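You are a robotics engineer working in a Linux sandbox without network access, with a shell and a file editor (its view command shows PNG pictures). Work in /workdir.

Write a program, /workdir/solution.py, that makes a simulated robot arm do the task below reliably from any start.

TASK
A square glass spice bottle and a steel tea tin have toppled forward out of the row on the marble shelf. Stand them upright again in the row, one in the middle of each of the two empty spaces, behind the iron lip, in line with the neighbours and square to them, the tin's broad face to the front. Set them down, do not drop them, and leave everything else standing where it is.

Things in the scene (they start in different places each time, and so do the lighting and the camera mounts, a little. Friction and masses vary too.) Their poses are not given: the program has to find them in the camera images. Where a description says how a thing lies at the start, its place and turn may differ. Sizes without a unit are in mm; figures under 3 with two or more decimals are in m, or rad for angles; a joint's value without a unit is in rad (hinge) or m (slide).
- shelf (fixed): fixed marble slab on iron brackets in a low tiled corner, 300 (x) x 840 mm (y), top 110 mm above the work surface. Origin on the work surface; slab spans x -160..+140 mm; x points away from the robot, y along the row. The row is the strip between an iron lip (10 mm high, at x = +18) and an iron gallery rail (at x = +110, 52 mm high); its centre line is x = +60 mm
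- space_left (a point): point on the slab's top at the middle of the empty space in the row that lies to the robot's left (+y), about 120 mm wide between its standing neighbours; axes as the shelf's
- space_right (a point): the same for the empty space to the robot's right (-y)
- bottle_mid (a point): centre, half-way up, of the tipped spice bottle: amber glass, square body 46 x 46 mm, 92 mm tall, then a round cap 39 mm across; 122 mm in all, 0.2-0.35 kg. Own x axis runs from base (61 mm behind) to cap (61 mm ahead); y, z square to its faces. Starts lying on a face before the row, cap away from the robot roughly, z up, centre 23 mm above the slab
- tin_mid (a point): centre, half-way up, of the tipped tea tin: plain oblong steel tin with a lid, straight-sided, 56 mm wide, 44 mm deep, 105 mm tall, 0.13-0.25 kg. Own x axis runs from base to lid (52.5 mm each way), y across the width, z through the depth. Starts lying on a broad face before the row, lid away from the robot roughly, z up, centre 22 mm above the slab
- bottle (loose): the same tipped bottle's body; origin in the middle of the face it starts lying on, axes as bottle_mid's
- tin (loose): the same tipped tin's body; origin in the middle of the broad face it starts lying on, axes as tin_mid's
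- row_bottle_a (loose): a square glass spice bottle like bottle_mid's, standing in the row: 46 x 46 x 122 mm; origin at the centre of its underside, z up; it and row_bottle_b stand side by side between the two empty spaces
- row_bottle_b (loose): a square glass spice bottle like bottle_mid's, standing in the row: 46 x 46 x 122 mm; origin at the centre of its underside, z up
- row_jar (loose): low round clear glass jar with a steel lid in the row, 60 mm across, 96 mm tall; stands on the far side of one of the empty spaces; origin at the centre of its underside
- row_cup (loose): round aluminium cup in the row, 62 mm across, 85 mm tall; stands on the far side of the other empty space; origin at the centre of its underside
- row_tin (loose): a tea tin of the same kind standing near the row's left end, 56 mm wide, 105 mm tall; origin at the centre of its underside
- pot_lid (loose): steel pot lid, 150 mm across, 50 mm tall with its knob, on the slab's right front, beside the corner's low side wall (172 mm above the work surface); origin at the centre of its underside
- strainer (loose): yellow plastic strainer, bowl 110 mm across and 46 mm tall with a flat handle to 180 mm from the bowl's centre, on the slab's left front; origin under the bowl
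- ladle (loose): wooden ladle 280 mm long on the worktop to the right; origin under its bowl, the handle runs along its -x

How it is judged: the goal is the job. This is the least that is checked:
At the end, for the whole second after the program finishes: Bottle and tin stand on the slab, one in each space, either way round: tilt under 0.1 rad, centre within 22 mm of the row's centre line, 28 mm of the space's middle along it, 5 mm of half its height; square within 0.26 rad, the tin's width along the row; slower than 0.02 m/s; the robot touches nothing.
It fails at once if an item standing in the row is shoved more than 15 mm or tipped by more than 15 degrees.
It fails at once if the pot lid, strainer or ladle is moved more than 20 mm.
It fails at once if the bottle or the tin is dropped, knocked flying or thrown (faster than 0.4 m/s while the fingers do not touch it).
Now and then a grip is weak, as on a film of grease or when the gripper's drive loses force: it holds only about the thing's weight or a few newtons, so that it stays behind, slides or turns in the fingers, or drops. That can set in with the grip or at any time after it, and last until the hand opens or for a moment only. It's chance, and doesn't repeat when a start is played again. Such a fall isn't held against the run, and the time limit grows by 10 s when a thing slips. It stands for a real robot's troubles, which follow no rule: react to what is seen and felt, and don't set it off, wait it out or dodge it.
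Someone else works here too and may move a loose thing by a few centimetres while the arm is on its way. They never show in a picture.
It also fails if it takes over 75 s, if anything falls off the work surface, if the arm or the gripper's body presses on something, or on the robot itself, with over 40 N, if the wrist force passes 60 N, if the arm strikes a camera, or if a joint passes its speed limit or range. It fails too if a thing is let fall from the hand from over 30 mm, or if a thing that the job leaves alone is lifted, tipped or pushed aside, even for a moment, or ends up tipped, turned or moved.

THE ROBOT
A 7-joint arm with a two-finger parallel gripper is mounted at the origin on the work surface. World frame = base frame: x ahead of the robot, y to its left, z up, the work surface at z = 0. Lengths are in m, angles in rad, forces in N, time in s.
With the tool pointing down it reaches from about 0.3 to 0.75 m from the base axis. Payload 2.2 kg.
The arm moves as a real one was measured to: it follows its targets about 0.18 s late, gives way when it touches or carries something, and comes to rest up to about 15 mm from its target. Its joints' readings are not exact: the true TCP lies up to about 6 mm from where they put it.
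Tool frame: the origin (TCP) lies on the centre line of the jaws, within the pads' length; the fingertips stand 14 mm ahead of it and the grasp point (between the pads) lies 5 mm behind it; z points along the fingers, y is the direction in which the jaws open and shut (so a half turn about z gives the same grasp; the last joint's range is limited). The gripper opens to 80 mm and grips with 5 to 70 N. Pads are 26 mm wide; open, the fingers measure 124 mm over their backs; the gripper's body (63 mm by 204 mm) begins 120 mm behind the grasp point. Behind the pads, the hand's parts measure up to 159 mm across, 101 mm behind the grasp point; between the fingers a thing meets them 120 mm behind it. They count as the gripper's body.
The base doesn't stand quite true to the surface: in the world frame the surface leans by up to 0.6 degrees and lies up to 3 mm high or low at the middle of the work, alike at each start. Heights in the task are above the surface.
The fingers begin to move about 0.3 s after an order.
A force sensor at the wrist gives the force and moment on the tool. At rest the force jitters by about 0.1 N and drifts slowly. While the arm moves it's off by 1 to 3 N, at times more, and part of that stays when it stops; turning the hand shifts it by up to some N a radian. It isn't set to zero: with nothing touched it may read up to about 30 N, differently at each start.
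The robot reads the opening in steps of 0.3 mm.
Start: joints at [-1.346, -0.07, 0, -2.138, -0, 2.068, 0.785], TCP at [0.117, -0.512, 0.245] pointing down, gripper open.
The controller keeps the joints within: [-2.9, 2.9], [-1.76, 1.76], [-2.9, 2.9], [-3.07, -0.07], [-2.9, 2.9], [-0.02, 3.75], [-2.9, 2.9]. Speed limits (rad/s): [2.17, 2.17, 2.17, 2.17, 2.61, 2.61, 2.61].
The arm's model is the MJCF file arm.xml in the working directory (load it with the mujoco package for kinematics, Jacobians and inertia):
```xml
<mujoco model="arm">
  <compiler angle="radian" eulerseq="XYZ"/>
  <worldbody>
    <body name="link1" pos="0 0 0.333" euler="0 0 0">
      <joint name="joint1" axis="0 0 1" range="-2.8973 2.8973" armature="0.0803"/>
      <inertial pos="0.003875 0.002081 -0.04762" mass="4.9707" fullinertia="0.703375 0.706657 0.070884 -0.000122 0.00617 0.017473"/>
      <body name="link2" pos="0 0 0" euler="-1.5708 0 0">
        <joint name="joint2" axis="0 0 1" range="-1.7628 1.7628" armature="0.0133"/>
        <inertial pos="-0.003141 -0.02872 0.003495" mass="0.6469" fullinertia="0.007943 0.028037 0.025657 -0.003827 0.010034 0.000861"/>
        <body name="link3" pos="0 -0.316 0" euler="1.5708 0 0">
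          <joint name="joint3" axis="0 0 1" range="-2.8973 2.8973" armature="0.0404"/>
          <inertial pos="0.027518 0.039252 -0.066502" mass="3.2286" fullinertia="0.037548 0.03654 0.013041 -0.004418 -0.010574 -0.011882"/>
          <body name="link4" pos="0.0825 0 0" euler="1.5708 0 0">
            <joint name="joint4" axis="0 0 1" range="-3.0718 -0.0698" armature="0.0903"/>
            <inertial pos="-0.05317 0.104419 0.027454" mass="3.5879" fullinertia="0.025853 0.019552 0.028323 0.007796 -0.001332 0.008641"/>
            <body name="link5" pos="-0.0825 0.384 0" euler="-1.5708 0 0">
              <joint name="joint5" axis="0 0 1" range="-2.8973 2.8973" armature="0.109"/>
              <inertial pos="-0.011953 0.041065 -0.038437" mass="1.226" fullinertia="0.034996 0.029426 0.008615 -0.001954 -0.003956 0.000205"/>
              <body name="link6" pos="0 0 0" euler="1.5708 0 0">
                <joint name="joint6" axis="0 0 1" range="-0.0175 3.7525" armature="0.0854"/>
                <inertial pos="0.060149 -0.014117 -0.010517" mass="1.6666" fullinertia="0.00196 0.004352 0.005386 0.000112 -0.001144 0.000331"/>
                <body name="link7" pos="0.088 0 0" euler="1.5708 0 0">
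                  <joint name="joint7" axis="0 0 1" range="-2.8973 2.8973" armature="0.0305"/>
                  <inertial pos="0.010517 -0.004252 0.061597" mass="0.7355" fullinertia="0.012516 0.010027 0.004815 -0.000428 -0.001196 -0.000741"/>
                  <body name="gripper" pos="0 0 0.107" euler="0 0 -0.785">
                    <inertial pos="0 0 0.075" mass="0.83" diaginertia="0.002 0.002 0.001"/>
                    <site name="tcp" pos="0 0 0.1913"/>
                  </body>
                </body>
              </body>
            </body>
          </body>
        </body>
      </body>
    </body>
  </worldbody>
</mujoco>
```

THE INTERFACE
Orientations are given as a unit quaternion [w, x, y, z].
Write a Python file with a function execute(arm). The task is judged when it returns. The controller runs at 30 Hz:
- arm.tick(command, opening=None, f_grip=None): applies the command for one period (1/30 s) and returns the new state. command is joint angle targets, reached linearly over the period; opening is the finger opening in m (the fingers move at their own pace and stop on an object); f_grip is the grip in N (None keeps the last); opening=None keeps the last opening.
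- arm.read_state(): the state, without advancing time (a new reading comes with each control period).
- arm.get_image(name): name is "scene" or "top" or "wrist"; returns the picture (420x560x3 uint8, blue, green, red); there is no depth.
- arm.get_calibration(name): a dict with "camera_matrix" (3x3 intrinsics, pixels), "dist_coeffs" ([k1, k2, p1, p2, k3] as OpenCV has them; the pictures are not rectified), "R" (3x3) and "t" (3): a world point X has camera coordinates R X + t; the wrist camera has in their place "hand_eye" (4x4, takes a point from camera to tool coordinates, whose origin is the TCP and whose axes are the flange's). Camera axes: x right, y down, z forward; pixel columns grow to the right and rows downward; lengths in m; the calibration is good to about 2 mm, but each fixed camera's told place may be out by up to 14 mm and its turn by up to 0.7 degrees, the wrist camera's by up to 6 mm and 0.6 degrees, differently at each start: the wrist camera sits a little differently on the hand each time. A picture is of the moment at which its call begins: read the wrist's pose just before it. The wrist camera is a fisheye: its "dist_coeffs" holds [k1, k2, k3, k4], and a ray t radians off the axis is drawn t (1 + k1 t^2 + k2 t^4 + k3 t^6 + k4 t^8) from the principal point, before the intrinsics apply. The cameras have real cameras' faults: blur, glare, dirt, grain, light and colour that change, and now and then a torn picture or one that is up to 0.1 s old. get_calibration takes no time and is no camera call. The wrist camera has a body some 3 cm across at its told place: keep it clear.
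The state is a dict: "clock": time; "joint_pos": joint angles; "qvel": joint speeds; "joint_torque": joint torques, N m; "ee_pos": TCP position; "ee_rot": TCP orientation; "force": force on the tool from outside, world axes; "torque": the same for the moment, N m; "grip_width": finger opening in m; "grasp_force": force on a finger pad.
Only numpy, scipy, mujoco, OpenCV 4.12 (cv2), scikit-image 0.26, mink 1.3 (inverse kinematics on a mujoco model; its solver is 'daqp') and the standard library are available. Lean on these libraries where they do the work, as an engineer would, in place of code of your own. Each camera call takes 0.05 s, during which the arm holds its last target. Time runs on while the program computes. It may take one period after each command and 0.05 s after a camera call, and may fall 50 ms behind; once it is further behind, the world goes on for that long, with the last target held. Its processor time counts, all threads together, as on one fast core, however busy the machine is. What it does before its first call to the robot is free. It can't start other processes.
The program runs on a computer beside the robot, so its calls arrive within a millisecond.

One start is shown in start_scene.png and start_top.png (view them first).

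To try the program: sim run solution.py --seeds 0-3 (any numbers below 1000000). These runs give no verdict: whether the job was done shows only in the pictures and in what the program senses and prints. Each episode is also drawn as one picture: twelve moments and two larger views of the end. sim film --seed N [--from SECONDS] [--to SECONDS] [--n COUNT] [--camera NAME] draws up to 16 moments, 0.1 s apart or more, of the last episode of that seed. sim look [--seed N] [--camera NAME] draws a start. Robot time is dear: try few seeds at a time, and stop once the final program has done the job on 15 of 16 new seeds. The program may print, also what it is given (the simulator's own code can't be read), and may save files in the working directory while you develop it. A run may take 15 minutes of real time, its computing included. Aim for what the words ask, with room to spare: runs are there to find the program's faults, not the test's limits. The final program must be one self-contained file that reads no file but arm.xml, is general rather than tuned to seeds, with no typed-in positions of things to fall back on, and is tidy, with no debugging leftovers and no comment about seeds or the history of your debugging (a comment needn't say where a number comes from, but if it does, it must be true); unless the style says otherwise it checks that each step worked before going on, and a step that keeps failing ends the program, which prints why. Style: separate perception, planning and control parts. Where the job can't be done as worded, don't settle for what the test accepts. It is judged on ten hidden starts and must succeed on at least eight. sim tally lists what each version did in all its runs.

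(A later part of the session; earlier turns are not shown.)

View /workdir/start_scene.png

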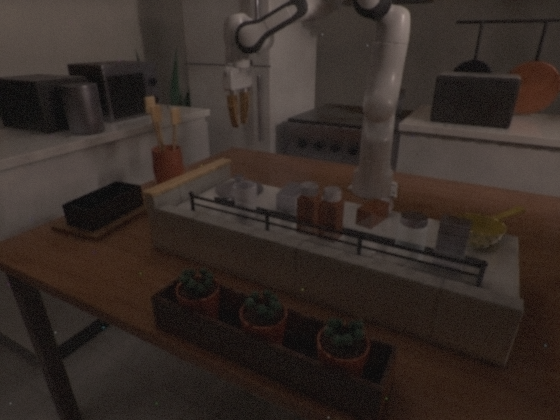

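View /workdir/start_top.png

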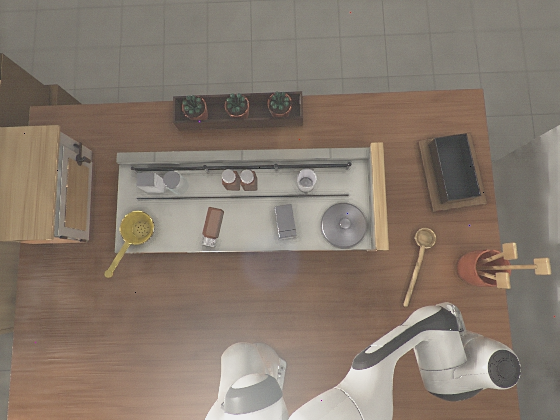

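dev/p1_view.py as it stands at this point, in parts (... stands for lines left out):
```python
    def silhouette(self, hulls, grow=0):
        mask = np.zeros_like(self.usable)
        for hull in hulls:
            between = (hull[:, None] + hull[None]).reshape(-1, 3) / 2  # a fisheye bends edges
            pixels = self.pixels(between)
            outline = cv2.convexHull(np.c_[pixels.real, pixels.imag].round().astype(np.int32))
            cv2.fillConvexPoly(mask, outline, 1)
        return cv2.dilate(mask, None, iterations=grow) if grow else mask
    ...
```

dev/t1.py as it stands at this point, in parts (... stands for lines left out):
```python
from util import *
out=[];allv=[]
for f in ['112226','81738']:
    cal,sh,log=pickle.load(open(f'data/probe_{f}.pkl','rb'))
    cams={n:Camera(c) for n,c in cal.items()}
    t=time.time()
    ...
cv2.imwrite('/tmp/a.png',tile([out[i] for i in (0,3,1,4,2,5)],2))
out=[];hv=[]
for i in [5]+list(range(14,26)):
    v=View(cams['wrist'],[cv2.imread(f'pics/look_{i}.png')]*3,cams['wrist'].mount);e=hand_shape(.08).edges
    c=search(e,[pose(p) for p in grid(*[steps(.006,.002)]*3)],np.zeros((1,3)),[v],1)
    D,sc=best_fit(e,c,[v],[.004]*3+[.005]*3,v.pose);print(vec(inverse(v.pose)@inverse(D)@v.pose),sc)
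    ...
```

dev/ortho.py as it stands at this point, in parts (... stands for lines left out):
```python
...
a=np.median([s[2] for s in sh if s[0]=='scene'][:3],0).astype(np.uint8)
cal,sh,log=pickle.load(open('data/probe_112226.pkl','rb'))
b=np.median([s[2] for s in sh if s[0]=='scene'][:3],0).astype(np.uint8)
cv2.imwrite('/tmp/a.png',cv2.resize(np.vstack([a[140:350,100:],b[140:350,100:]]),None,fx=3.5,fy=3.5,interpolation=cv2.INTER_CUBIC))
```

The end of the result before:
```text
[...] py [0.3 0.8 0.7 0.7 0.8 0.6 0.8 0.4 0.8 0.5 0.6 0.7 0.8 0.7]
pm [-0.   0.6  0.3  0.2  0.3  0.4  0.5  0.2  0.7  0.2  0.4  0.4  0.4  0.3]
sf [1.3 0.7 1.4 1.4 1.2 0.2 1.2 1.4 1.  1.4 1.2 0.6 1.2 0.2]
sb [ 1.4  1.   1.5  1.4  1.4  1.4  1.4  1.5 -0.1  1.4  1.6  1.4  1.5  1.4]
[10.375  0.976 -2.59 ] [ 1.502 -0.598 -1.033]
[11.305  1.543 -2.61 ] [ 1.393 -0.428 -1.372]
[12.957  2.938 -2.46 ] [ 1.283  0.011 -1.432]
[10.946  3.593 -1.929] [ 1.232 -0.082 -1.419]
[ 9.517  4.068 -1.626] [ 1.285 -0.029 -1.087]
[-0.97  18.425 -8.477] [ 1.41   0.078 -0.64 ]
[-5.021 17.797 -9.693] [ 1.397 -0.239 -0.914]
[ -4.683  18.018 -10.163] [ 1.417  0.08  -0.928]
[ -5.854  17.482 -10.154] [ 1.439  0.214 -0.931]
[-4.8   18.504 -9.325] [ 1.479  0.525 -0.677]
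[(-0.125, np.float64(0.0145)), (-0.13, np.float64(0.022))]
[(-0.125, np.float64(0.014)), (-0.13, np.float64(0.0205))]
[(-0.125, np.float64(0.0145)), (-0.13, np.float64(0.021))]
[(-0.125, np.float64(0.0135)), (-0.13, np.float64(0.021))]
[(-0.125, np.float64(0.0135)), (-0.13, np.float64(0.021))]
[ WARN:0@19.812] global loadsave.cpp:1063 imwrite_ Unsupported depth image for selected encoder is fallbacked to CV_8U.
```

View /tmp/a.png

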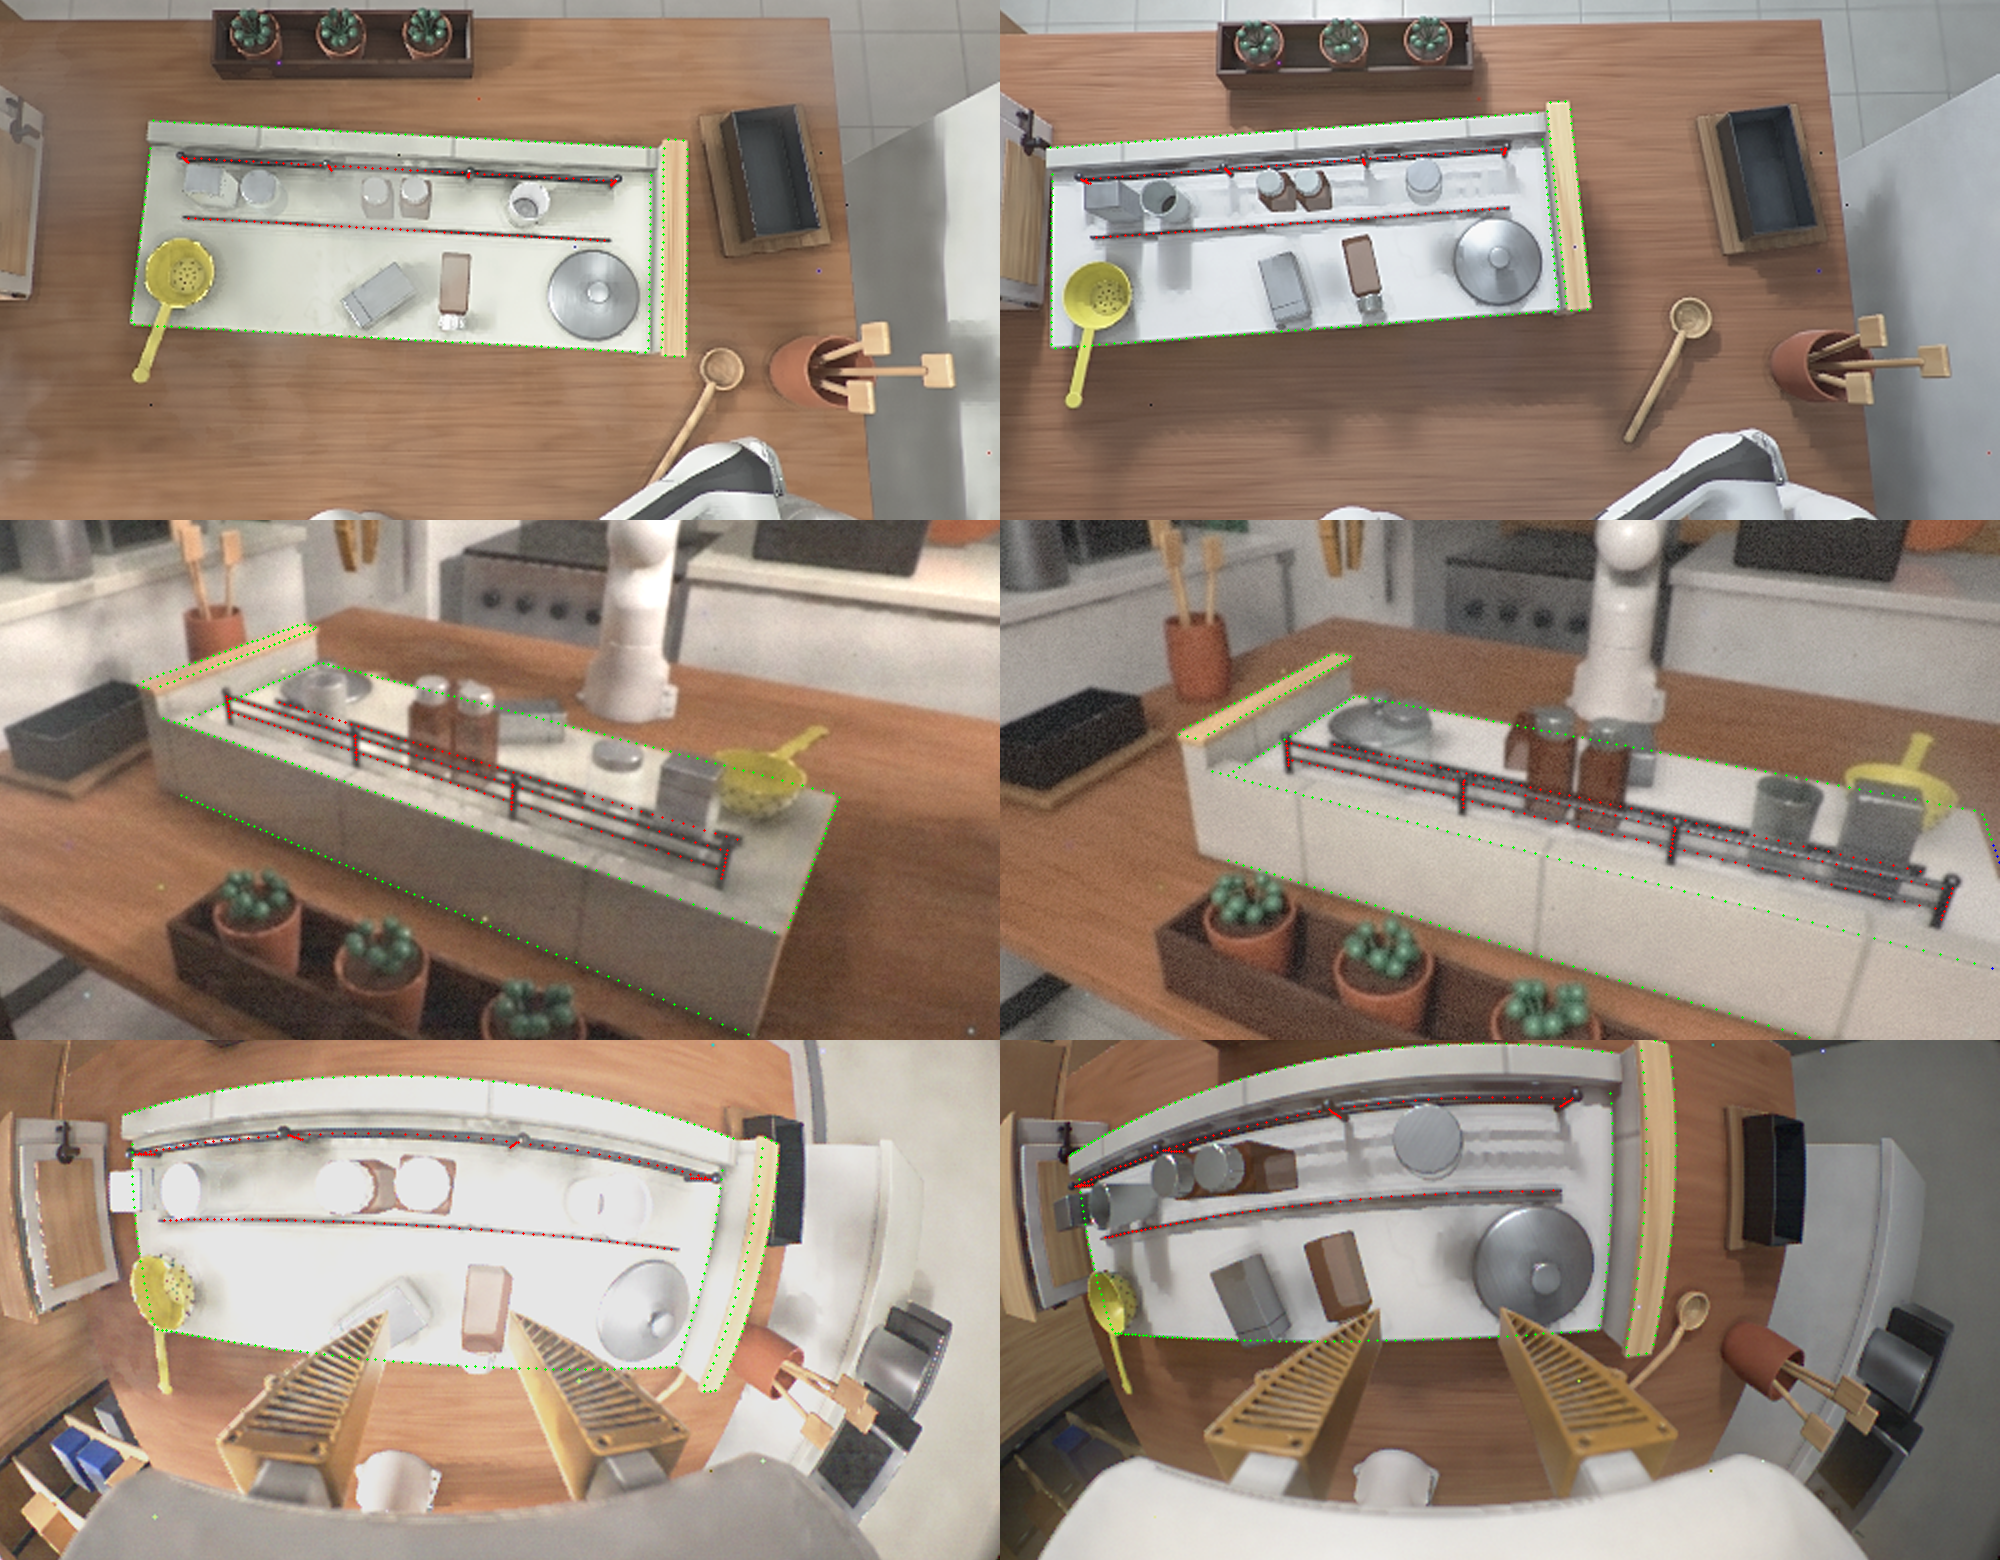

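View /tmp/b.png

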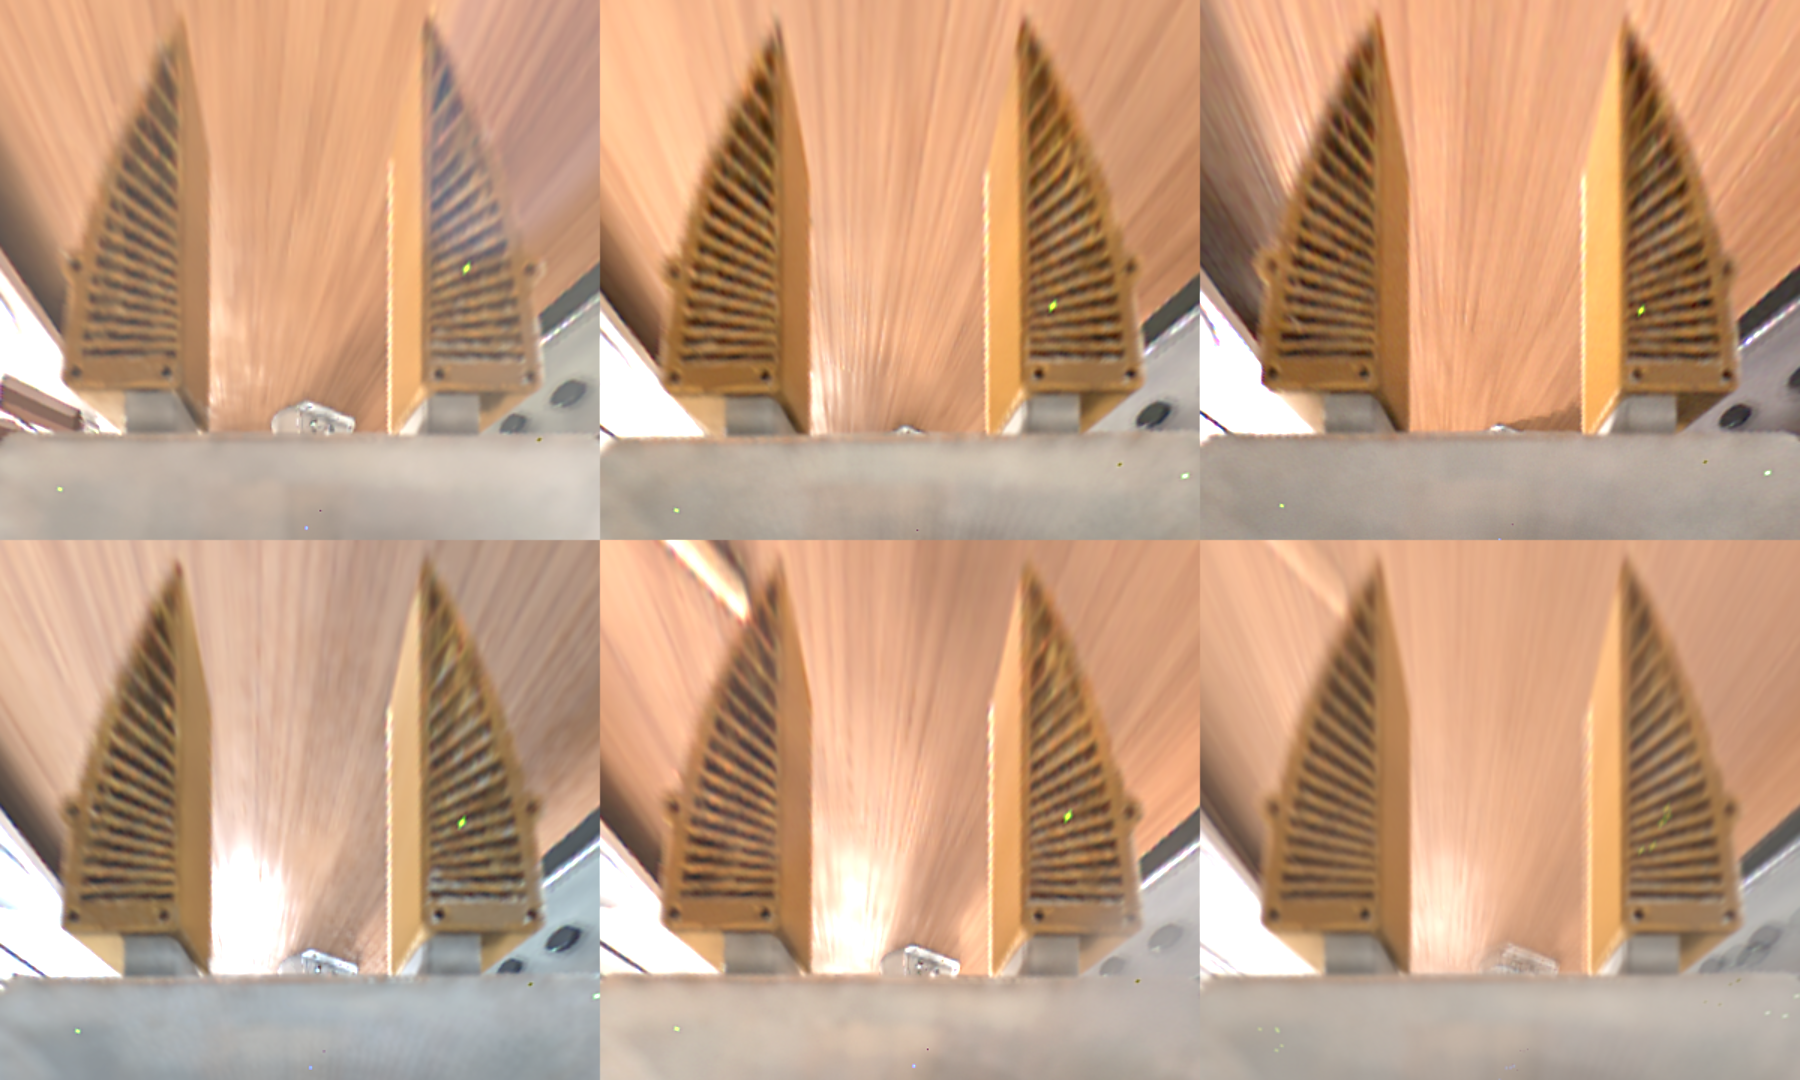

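```bash
cd /workdir; python3 - <<'E'
s=open('dev/p0_common.py').read()
a=s.index('def shelf_shape');b=s.index('SHELF = ')
s=s[:a]+'''def shelf_shape():
    """The slab, its ironwork and its walls; sizes the task leaves out were taken from pictures."""
    iron, wall_back, wall_top, floor = 0.351, 0.176, 0.020, -SLAB_HEIGHT
    side_front, side_back, side_in, side_out, side_top = -0.166, 0.179, -0.424, -0.462, 0.062
    long_lines = [
        ((SLAB_FRONT, -SLAB_END, 0), (SLAB_FRONT, SLAB_END, 0), CREASE),
        ((SLAB_FRONT, SLAB_END, 0), (SLAB_BACK, SLAB_END, 0), CREASE),
        ((SLAB_FRONT, -SLAB_END, 0), (SLAB_BACK, -SLAB_END, 0), CREASE),
        ((LIP_X, -iron, 0.005), (LIP_X, iron, 0.005), DARK_LINE),
        ((RAIL_X, -iron, 0.044), (RAIL_X, iron, 0.044), DARK_LINE),
        ((RAIL_X, -iron, 0.022), (RAIL_X, iron, 0.022), DARK_LINE, X - Z, -X - Z),
        ((wall_back, -SLAB_END, wall_top), (wall_back, SLAB_END, wall_top), CREASE),
        ((0.170, -SLAB_END, floor), (0.170, SLAB_END, floor), CREASE, X, X),
        ((side_front, side_in, side_top), (side_back, side_in, side_top), CREASE),
        ((side_front, side_out, side_top), (side_back, side_out, side_top), CREASE),
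    ]
    short_lines = [((RAIL_X, y, 0.010), (RAIL_X, y, 0.048), DARK_LINE)
                   for y in (-iron, -0.115, 0.115, iron)]
    short_lines += [((x, side_in, side_top), (x, side_out, side_top), CREASE)
                    for x in (side_front, side_back)]
    edges = [line_edges(*line, spacing=0.014) for line in long_lines]
    edges += [line_edges(*line, spacing=0.006) for line in short_lines]
    hulls = [grid((SLAB_FRONT, SLAB_BACK), (-SLAB_END, SLAB_END), (floor, 0)),
             grid((LIP_X - 0.003, LIP_X + 0.003), (-iron, iron), (0, 0.010)),
             grid((RAIL_X - 0.007, RAIL_X + 0.007), (-iron - 0.007, iron + 0.007), (0, 0.060)),
             grid((SLAB_BACK, wall_back), (-SLAB_END, SLAB_END), (floor, wall_top)),
             grid((side_front, side_back), (side_out, -SLAB_END), (floor, side_top))]
    return Shape(np.array([0.150, SLAB_END, SLAB_HEIGHT / 2]), np.vstack(edges), hulls)


def hand_shape(opening):
    """The right finger, the left finger and the gripper's body, in the tool frame."""
    side, root, palm = 0.013, -0.110, GRASP_POINT - 0.120
    profile = [(0.001, FINGERTIP), (0.0125, -0.010), (0.021, -0.030), (0.028, -0.050),
               (0.034, -0.070), (0.0375, -0.090), (0.039, root)]  # a finger's thickness along z
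    edges = [line_edges((0.014, -0.07, palm), (0.014, 0.07, palm), CREASE, spacing=0.002)]
    hulls = []
    for sign in (-1, 1):
        inner = sign * opening / 2
        back = [(side, inner + sign * thickness, z) for thickness, z in profile]
        lines = [((side, inner, FINGERTIP), (side, inner, root)),
                 ((-side, inner, FINGERTIP), (-side, inner, root + 0.01)),
                 ((side, inner, FINGERTIP), (-side, inner, FINGERTIP)),
                 ((side, inner, root), back[-1]),
                 (back[-1], back[-1] - side * X), *zip(back, back[1:])]
        edges += [line_edges(a, b, CREASE, spacing=0.004) for a, b in lines]
        outline = np.array([(side, inner, FINGERTIP), (side, inner, root), *back])
        hulls.append(np.vstack([outline, outline - 2 * side * X]))
    hulls.append(grid((-0.0315, 0.0315), (-0.102, 0.102), (-0.195, palm)))
    return Shape(np.array([0.0315, 0.102, 0.105]), np.vstack(edges), hulls)


def resting_poses(name, yaws, attitudes=("flat", "on edge", "upright", "upside down")):
    """Poses of the bottle or the tin at rest on the plane z = 0, centred over the origin."""
    turns = {"flat": pose(rotvec=-np.pi / 2 * Y), "upright": pose(),
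             "upside down": pose(rotvec=np.pi * Y)}
    if name == "tin":
        turns["on edge"] = turns["flat"] @ pose(rotvec=np.pi / 2 * Z)
    return [moved(T, -SHAPES[name].lowest(T) * Z, yaw * Z)
            for attitude, T in turns.items() if attitude in attitudes for yaw in yaws]


'''+s[b:]
s=s.replace('''    def lowest(self, T):''','''    def hulls_at(self, T):
        return [transform(T, hull) for hull in self.hulls]

    def lowest(self, T):''')
s+='''
# Capsules round the arm's links: body in arm.xml, the two ends, radius.
LINKS = [("world", (-0.03, 0, 0.05), (0, 0, 0.08), 0.090),
         ("link1", (0, 0, -0.20), (0, 0, 0), 0.070),
         ("link2", (0, 0, -0.06), (0, 0, 0.06), 0.070),
         ("link3", (0, 0, -0.25), (0, 0, -0.07), 0.065),
         ("link4", (0, 0, -0.05), (0, 0, 0.05), 0.065),
         ("link5", (0, 0, -0.32), (0, 0, -0.20), 0.065),
         ("link5", (0, 0.05, -0.20), (0, 0.08, 0), 0.050),
         ("link6", (0, 0, -0.07), (0, 0, 0.01), 0.055),
         ("link7", (0, 0, -0.04), (0, 0, 0.06), 0.055)]
'''
open('dev/p0_common.py','w').write(s)
s=open('dev/p1_view.py').read()
s=s.replace('''            between = (hull[:, None] + hull[None]).reshape(-1, 3) / 2  # a fisheye bends edges
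            pixels = self.pixels(between)
''','''            pixels = self.pixels(hull)
''')
open('dev/p1_view.py','w').write(s)
E
cat > dev/p2_perception.py <<'E'


ALL_YAWS = np.linspace(-np.pi, np.pi, 40, endpoint=False)
SLIDE = (0.004, 0.004, 0, 0, 0, 0.08)  # the freedom of a thing that rests on a level surface


class Scene:
    """What is known: the poses of the things and of the robot's base."""

    def __init__(self):
        self.things = {}
        self.base = np.eye(4)

    def space(self, side):
        """The y of the middle of the space on the left (+1) or on the right (-1)."""
        inner = "left bottle" if side > 0 else "right bottle"
        outer = max(("jar", "cup"), key=lambda name: side * self.things[name][1, 3])
        return (self.things[inner][1, 3] + side * SHAPES[inner].half[1]
                + self.things[outer][1, 3] - side * SHAPES[outer].half[1]) / 2


class Perception:
    """Keeps the scene up to date from pictures.

    Every camera is placed by what it sees of the shelf, and the wrist camera is tied to the tool
    by what it sees of the fingers. That takes out the errors of the mounts and of the joints.
    """

    SEEN = 0.40  # the least match that counts as seeing a thing
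    SURE = 0.75  # a match so good that no other pose is looked for

    def __init__(self, arm, scene, kinematics):
        self.arm, self.scene, self.kinematics = arm, scene, kinematics
        self.cameras = {name: Camera(arm.get_calibration(name))
                        for name in ("top", "scene", "wrist")}
        self.fixed_poses = {}
        self.tool = None  # the tool's pose as seen at the last look

    def survey(self):
        """Find the shelf and everything on it with the fixed cameras."""
        top = self._capture("top", self.cameras["top"].mount)
        self.scene.base = inverse(self._find_shelf(top))
        top.pose = self.scene.base @ top.pose
        top.pose = self._locate_camera(top, [top.pose], SHELF.edges, pose())[0]

        side = self._capture("scene", self.scene.base @ self.cameras["scene"].mount)
        shifts = grid(steps(0.06, 0.003), steps(0.05, 0.003)) @ side.pose[:3, :3].T
        guesses = search(SHELF.edges, [pose(rotvec=yaw * Z) for yaw in steps(0.02, 0.01)],
                         shifts, [side], 6)
        error, _ = best_fit(SHELF.edges, guesses, [side], [0.015] * 3 + [0.01] * 3)
        side.pose = self._locate_camera(side, [inverse(error) @ side.pose], SHELF.edges, pose())[0]
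        self.fixed_poses = {"top": top.pose, "scene": side.pose}

        self._find_row([top, side])
        self._find_front(top, side)

    def calibrate_wrist(self):
        """With the open hand over the shelf, correct the wrist camera's mount and the base."""
        camera, state = self.cameras["wrist"], self.arm.read_state()
        view = self._capture("wrist", camera.mount)
        guesses = [moved(camera.mount, shift) for shift in grid(*[steps(0.006, 0.002)] * 3)]
        mount, score = self._locate_camera(view, guesses, hand_shape(state["grip_width"]).edges,
                                           camera.mount, spread=0.004)
        if score > self.SEEN:
            camera.mount = mount
        self._place_wrist(view, state, grid(steps(0.036, 0.006), steps(0.04, 0.008)), None)

    def look(self, held=None, cameras=("top", "scene")):
        """Fresh views, the wrist's first, with the robot left out. Updates the base's pose.

        `held` is the name of the thing in the hand and its pose in the tool frame.
        """
        state = self.arm.read_state()
        wrist = self._capture("wrist", None)
        views = [self._place_wrist(wrist, state, grid(*[steps(0.008, 0.008)] * 3), held)]
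        robot = hand_shape(state["grip_width"]).hulls_at(self.tool)
        robot += [transform(self.scene.base, hull)
                  for hull in self.kinematics.link_hulls(state["joint_pos"])]
        return views + [self._capture(name, self.fixed_poses[name]).without(robot)
                        for name in cameras]

    def update_near(self, name, views, reach=0.06):
        """Refit a resting thing that may have been slid or turned a little; False if not seen."""
        edges, before = SHAPES[name].edges, self.scene.things[name]
        views = self._views_of(name, before, views)
        T, score = best_fit(edges, [before], views, SLIDE)
        if score < self.SURE:
            guesses = search(edges, [moved(before, rotvec=yaw * Z) for yaw in steps(0.7, 0.1)],
                             grid(*[steps(reach, 0.003)] * 2), views, 5)
            other, other_score = self._best_thing(name, guesses, views)
            if other_score > score + 0.05:
                T, score = other, other_score
        if score > self.SEEN:
            self.scene.things[name] = self._lid_end(T, views) if name == "tin" else T
        return score > self.SEEN

    def update_bystanders(self, views):
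        """Notice if a thing that the job leaves alone has been moved."""
        for name, before in self.scene.things.items():
            if name in TOPPLED:
                continue
            edges = SHAPES[name].edges
            score = match(edges, before, views)
            if score < self.SEEN:
                guesses = search(edges, [before], grid(*[steps(0.04, 0.003)] * 2), views, 1)
                T, new_score = best_fit(edges, guesses, views, SLIDE)
                if new_score > max(score + 0.25, self.SEEN):
                    self.scene.things[name] = T

    def update_anywhere(self, name, views):
        """Find a fallen thing on the slab or on the worktop before it; False if not seen."""
        others = [hull for other, T in self.scene.things.items() if other != name
                  for hull in SHAPES[other].hulls_at(T)]
        top = views[1].without(others, grow=0)
        along = self.scene.things[name][1, 3] + steps(0.22, 0.005)
        poses, guesses = resting_poses(name, ALL_YAWS), []
        for shifts, count in ((grid(np.arange(SLAB_FRONT, RAIL_X, 0.005), along), 10),
                              (grid(SLAB_FRONT - np.arange(0, 0.2, 0.005), along, [-SLAB_HEIGHT]), 3)):
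            guesses += search(SHAPES[name].edges, poses, shifts, [top], count)
        T, score = max((self._best_thing(name, [T], self._views_of(name, T, views))
                        for T in guesses), key=lambda fit: fit[1])
        if score > self.SEEN:
            self.scene.things[name] = self._lid_end(T, views) if name == "tin" else T
        return score > self.SEEN

    def pose_in_hand(self, held, views):
        """Where the held thing is in the tool frame; it may have slid or turned on the pads."""
        name, grip = held
        edges, expected = SHAPES[name].edges, self.tool @ grip
        views = self._views_of(name, expected, views)
        spread = (0.003, 0, 0.003, 0, 0.05, 0)
        T, score = best_fit(edges, [expected], views, spread, self.tool)
        if score < self.SURE:
            turned = [self.tool @ pose(rotvec=angle * Y) @ grip for angle in steps(1.6, 0.08)]
            shifts = grid(steps(0.036, 0.003), [0], steps(0.036, 0.003)) @ self.tool[:3, :3].T
            other, other_score = best_fit(edges, search(edges, turned, shifts, views, 6), views,
                                          spread, self.tool)
            if other_score > max(score + 0.1, self.SEEN):
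                T, score = other, other_score
        return inverse(self.tool) @ T if score > self.SEEN else grip

    def _capture(self, name, camera_pose):
        return View(self.cameras[name], [self.arm.get_image(name) for _ in range(3)], camera_pose)

    def _find_shelf(self, top):
        """The shelf's pose in the robot's frame, as well as the top camera's mount is known."""
        eye, axis = top.pose[:3, 3], top.pose[:3, 2]
        middle = eye + axis * (SLAB_HEIGHT - eye[2]) / axis[2]
        guesses = search(SHELF.edges[::2], [pose(middle, yaw * Z) for yaw in steps(0.3, 0.015)],
                         grid(steps(0.15, 0.005), steps(0.35, 0.007)), [top], 4)
        T, score = best_fit(SHELF.edges, guesses, [top], (0.02, 0.02, 0, 0, 0, 0.03))
        if score < self.SEEN:
            raise StepFailed("the shelf is not in sight")
        return T

    def _find(self, name, poses, shifts, search_views, views):
        guesses = search(SHAPES[name].edges, poses, shifts, search_views,
                         6 if name in TOPPLED else 2)
        return self._best_thing(name, guesses, views)

    def _find_in_row(self, name, along, views):
        upright = pose((ROW_X, along.mean(), SHAPES[name].half[2]))
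        return self._find(name, [upright], grid(steps(0.012, 0.002), along - along.mean()),
                          views, views)

    def _find_row(self, views):
        things, bottle = self.scene.things, SHAPES["left bottle"]
        first = self._find_in_row("left bottle", steps(0.16, 0.002), views)[0]
        beside = 2 * bottle.half[1] + np.arange(0, 0.04, 0.002)
        second = max((self._find_in_row("left bottle", first[1, 3] + side * beside, views)
                      for side in (-1, 1)), key=lambda fit: fit[1])[0]
        right, left = sorted((first, second), key=lambda T: T[1, 3])
        things["left bottle"], things["right bottle"] = left, right

        fits = {}
        for name, (side, inner) in itertools.product(("jar", "cup"), ((1, left), (-1, right))):
            beyond = inner[1, 3] + side * (bottle.half[1] + SPACE_WIDTH + SHAPES[name].half[1])
            fits[name, side] = self._find_in_row(name, beyond + steps(0.04, 0.002), views)
        side = max((-1, 1), key=lambda s: fits["jar", s][1] + fits["cup", -s][1])
        things["jar"], things["cup"] = fits["jar", side][0], fits["cup", -side][0]
        last = max(things["jar"][1, 3], things["cup"][1, 3])
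        things["row tin"] = self._find_in_row("row tin", np.arange(last + 0.055, SLAB_END, 0.002),
                                              views)[0]

    def _find_front(self, top, side):
        things, middle = self.scene.things, (SLAB_FRONT + LIP_X) / 2
        for name, y, yaws in (("pot lid", -SLAB_END / 2, [0]), ("strainer", SLAB_END / 2, ALL_YAWS)):
            poses = [pose((middle, y, SHAPES[name].half[2]), yaw * Z) for yaw in yaws]
            shifts = grid(steps(0.06, 0.004), steps(SLAB_END / 2, 0.004))
            things[name] = self._find(name, poses, shifts, [top], [top])[0]
        for name in TOPPLED:
            known = [hull for other, T in things.items() for hull in SHAPES[other].hulls_at(T)]
            views = [top.without(known), side.without(known)]
            poses = [moved(T, middle * X) for T in resting_poses(name, ALL_YAWS, ["flat"])]
            T, score = self._find(name, poses, grid(steps(0.072, 0.004), steps(0.36, 0.004)),
                                  views[:1], views)
            if score < 0.75 * self.SEEN:
                raise StepFailed(f"the {name} is not in sight")
            if name == "tin":  # unless its seam says otherwise, it fell the way the bottle did
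                alike = T[:3, 2] @ X * (things["bottle"][:3, 2] @ X) > 0
                T = self._lid_end(T if alike else T @ pose(rotvec=np.pi * X), views)
            things[name] = T

    @staticmethod
    def _locate_camera(view, guesses, edges, frame, spread=0.01):
        """The camera's pose from edges whose place is known, and its match."""
        errors = [view.pose @ inverse(guess) for guess in guesses]
        error, score = best_fit(edges, search(edges[::2], errors, np.zeros((1, 3)), [view], 2),
                                [view], [spread] * 6, frame)
        return inverse(error) @ view.pose, score

    def _place_wrist(self, view, state, shifts, held):
        """Locate a wrist view against the shelf, and shift the base so that the joints agree."""
        mount = self.cameras["wrist"].mount
        hand = hand_shape(state["grip_width"])
        view = view.seen_from(mount)
        palm_row = int(view.pixels(hand.edges[:1, POINT])[0].imag)
        view = view.without(hand.hulls[:2])
        view.usable[palm_row:] = 0
        clear = view.without(SHAPES[held[0]].hulls_at(held[1]), grow=3) if held else view

        told = self.scene.base @ self.kinematics.forward(state["joint_pos"])
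        landmarks = np.vstack([SHELF.edges] + [placed_edges(T, SHAPES[name].edges[::2])
                                               for name, T in self.scene.things.items()
                                               if name not in TOPPLED])
        guess = told @ mount
        found, score = self._locate_camera(clear.seen_from(guess),
                                           [moved(guess, shift) for shift in shifts],
                                           landmarks, guess, spread=0.015)
        self.tool = found @ inverse(mount) if score > self.SEEN else told
        self.scene.base = moved(self.scene.base, self.tool[:3, 3] - told[:3, 3])
        return view.seen_from(self.tool @ mount)

    def _views_of(self, name, T, views):
        """The views without the things that stand between their cameras and the pose T."""
        result = []
        for view in views:
            distance = difference(view.pose, T)[0]
            result.append(view.without([
                hull for other, place in self.scene.things.items()
                if other != name and np.linalg.norm((view.pose - place)[:3, 3]) < distance
                for hull in SHAPES[other].hulls_at(place)]))
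        return result

    def _best_thing(self, name, guesses, views):
        """The best fit of a resting thing; the bottles must be amber and the tin must not."""
        fits = []
        for guess in guesses:
            T, score = best_fit(SHAPES[name].edges, [guess], views, SLIDE)
            if name.endswith("bottle"):
                score *= np.interp(self._warmth(name, T, views), (0.005, 0.03), (0.4, 1))
            elif name == "tin":
                score *= np.interp(self._warmth(name, T, views), (0.08, 0.2), (1, 0.4))
            fits.append((T, score))
        return max(fits, key=lambda fit: fit[1])

    @staticmethod
    def _warmth(name, T, views):
        """How much redder a thing's body is than the marble."""
        body = transform(T, SHAPES[name].half * grid(*[(-0.5, 0, 0.5)] * 2, (-0.7, -0.3, 0.2)))
        marble = grid((-0.13, -0.07, -0.01), steps(0.3, 0.02))
        excess = []
        for view in views:
            pixels = [view.pixels(points) for points in (body, marble)]
            pixels = [p[view.is_usable(p) > 0] for p in pixels]
            if all(len(p) for p in pixels):
                colours = [view.image[p.imag.astype(int), p.real.astype(int)] for p in pixels]
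                inside, outside = ((c[:, 2] - c[:, 0]) / (c.sum(axis=1) + 10) for c in colours)
                excess.extend(inside - np.median(outside))
        return np.mean(excess) if excess else 0.0

    @staticmethod
    def _lid_end(T, views):
        """The tin's pose, turned end for end if the lid's seam clearly shows at the other end."""
        edges = SHAPES["tin"].edges
        seam, flipped = edges[edges[:, KIND] == DARK_LINE], T @ pose(rotvec=np.pi * X)
        return flipped if match(seam, flipped, views) > match(seam, T, views) + 0.25 else T
E
cat > dev/t3.py <<'E'
from util import *
class Fake:
    def __init__(s,cal,ims): s.cal=cal;s.ims=ims;s.k=0
    def get_calibration(s,n): return s.cal[n]
    def get_image(s,n): s.k+=1; return s.ims[n][s.k%len(s.ims[n])]
out=[]
for f in ['112226','81738']:
    cal,sh,log=pickle.load(open(f'data/probe_{f}.pkl','rb'))
    S=Scene();P=Perception(Fake(cal,dict(top=[s[2] for s in sh[:3]],scene=[s[2] for s in sh[3:6]])),S,None)
    t=time.process_time();P.survey();print(time.process_time()-t,S.space(1),S.space(-1))
    V=[P._capture(n,P.fixed_poses[n]) for n in('top','scene')]
    class K: forward=staticmethod(lambda q:tool(sh[7][1]))
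    P.kinematics=K;P.arm.read_state=lambda:sh[7][1];P.arm.ims['wrist']=[sh[7][2],sh[8][2]]
    t=time.process_time();P.calibrate_wrist();print(time.process_time()-t,vec(inverse(S.base)),vec(inverse(cal['wrist']['hand_eye'])@P.cameras['wrist'].mount))
    V.append(P._capture('wrist',P.tool@P.cameras['wrist'].mount))
    for n,T in S.things.items(): print(n,vec(T),[round(match(SHAPES[n].edges,T,[v]),2) for v in V],round(P._warmth(n,T,V),3),vec(refine(SHAPES[n].edges,T,V[2:],SLIDE))[:2]-vec(T)[:2])
    e=SHAPES['tin'].edges;e=e[e[:,KIND]==2];print([round(match(e,S.things['tin']@pose(d*Z),V),2) for d in steps(.005,.001)])
    out+=[overlay(v,[(SHAPES[n].edges,T) for n,T in S.things.items()]+([(hand_shape(.08).edges,P.tool)] if v.camera.fisheye else []),2.5,(130,330,70,470) if v is not V[1] else (130,330,160,560)) for v in V]
cv2.imwrite('/tmp/a.png',tile([out[i] for i in (0,3,1,4,2,5)],2))
cam=Camera(cal['wrist']);r=[]
for i in [5]+list(range(14,26)):
    v=View(cam,[cv2.imread(f'pics/look_{i}.png')]*3,cam.mount)
    m,sc=P._locate_camera(v,[moved(cam.mount, s) for s in grid(*[steps(0.006, 0.002)] * 3)],hand_shape(.0805).edges,cam.mount,.004);r.append(vec(inverse(cam.mount)@m));print(r[-1],sc)
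print(np.mean(r,0))
E
python3 dev/t3.py
```

View /tmp/a.png

```text
1.5729883789999999 0.11729669179240533 -0.11552412613507752
0.12464883399999982 [515.2 -51.5 109.8   0.    0.   -3.8] [-1.  -3.9  0.5 -0.   0.3  0.2]
left bottle [57.  28.8 61.   0.   0.   4.7] [np.float64(0.82), np.float64(0.46), np.float64(0.51)] 0.041 [-0.4  1.3]
right bottle [ 59.9 -30.   61.    0.    0.    3.1] [np.float64(0.8), np.float64(0.43), np.float64(0.67)] 0.04 [ 0.3 -0.1]
jar [ 58.8 212.8  48.    0.    0.    0.6] [np.float64(0.78), np.float64(0.62), np.float64(0.56)] -0.005 [-4.2 -1.2]
cup [  60.9 -209.1   42.5    0.     0.     0.5] [np.float64(0.84), np.float64(0.29), np.float64(0.24)] -0.008 [-0.2  0.2]
row tin [ 65.7 295.7  52.5   0.    0.    0.1] [np.float64(0.63), np.float64(0.38), np.float64(0.42)] -0.007 [-3.2 -0.8]
pot lid [ -72.4 -327.6   25.     0.     0.     0. ] [np.float64(1.34), np.float64(0.43), np.float64(1.05)] -0.006 [0.4 0. ]
strainer [-77.5 334.2  23.    0.    0.  164.9] [np.float64(1.08), np.float64(0.51), np.float64(0.87)] 0.164 [1.2 2. ]
bottle [ -53.8 -100.5   23.   126.8   -1.   126.8] [np.float64(1.22), np.float64(0.15), np.float64(0.89)] 0.056 [ 0.5 -0.4]
tin [-93.8  20.4  22.  -40.6 -83.2 -40.6] [np.float64(0.79), np.float64(0.4), np.float64(0.45)] -0.004 [-0.8  2.1]
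[np.float64(0.05), np.float64(0.21), np.float64(0.4), np.float64(0.52), np.float64(0.53), np.float64(0.53), np.float64(0.54), np.float64(0.47), np.float64(0.3), np.float64(0.12), np.float64(0.0)]
1.7372510759999997 0.11497022832946031 -0.11750628509360385
0.10892331899999963 [531.2 115.4 107.    0.    0.    3.1] [ 4.  -1.1  1.5 -0.1  0.2 -0.1]
left bottle [64.8 27.3 61.   0.   0.  -0.3] [np.float64(0.87), np.float64(0.48), np.float64(0.58)] 0.063 [ 0.8 -1.2]
right bottle [ 64.6 -29.8  61.    0.    0.    7.3] [np.float64(0.88), np.float64(0.38), np.float64(0.54)] 0.093 [-4.5  0.4]
jar [  62.4 -212.2   48.     0.     0.     0. ] [np.float64(0.78), np.float64(0.33), np.float64(0.92)] -0.017 [ 0.5 -0.1]
cup [ 61.4 210.6  42.5   0.    0.    0.6] [np.float64(0.78), np.float64(0.53), np.float64(0.55)] -0.01 [-0.6  1.5]
row tin [ 65.8 290.8  52.5   0.    0.   -1.5] [np.float64(0.64), np.float64(0.48), np.float64(0.45)] -0.006 [-1.3 -1.9]
pot lid [ -73.6 -325.9   25.     0.     0.    -0. ] [np.float64(1.29), np.float64(0.62), np.float64(1.18)] -0.011 [-0.3 -0.2]
strainer [-84.6 323.4  23.    0.    0.  166.4] [np.float64(1.25), np.float64(0.61), np.float64(1.02)] 0.144 [0.5 3.3]
bottle [ -49.3  -97.8   23.  -121.9  -10.9 -121.9] [np.float64(1.18), np.float64(0.4), np.float64(0.95)] 0.103 [0.  0.4]
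tin [-92.1  26.8  22.   10.1 -89.6  10.1] [np.float64(0.88), np.float64(0.33), np.float64(0.83)] 0.016 [0.6 0.6]
[np.float64(0.05), np.float64(0.22), np.float64(0.37), np.float64(0.44), np.float64(0.44), np.float64(0.46), np.float64(0.48), np.float64(0.42), np.float64(0.28), np.float64(0.15), np.float64(0.1)]
[-0.6 -4.1  0.4 -0.   0.2  0.2] 0.6836539758110313
[ 1.6 -4.2 -1.9 -0.  -0.1 -0. ] 0.7280300915229923
[ 1.1 -0.8  1.9 -0.   0.2  0.1] 0.6734357570870501
[ 1.2  1.8 -5.2 -0.   0.1  0.2] 0.7494537633194692
[ 0.   4.4 -1.9 -0.2  0.  -0. ] 0.7770138099047098
[-0.9 -0.6  4.8  0.   0.   0. ] 0.5878269332434656
[ 3.1 -1.2  0.3 -0.1  0.   0.1] 0.7550063237357845
[ 4.5 -2.   0.6 -0.  -0.2 -0.1] 0.7004883135704468
[-0.6 -0.9  1.9 -0.2 -0.   0. ] 0.7330911107165642
[ 5.5 -2.7 -3.8 -0.1  0.1  0.2] 0.7490686666261421
[ 0.3 -4.6 -3.6 -0.2 -0.1 -0.1] 0.7195862871604991
[ 1.6  0.8  4.2 -0.   0.2  0.1] 0.7275489897703604
[-1.  -1.2  2.8 -0.1 -0.1 -0.1] 0.7240586339718765
[ 1.215 -1.177  0.038 -0.069  0.023  0.046]
```

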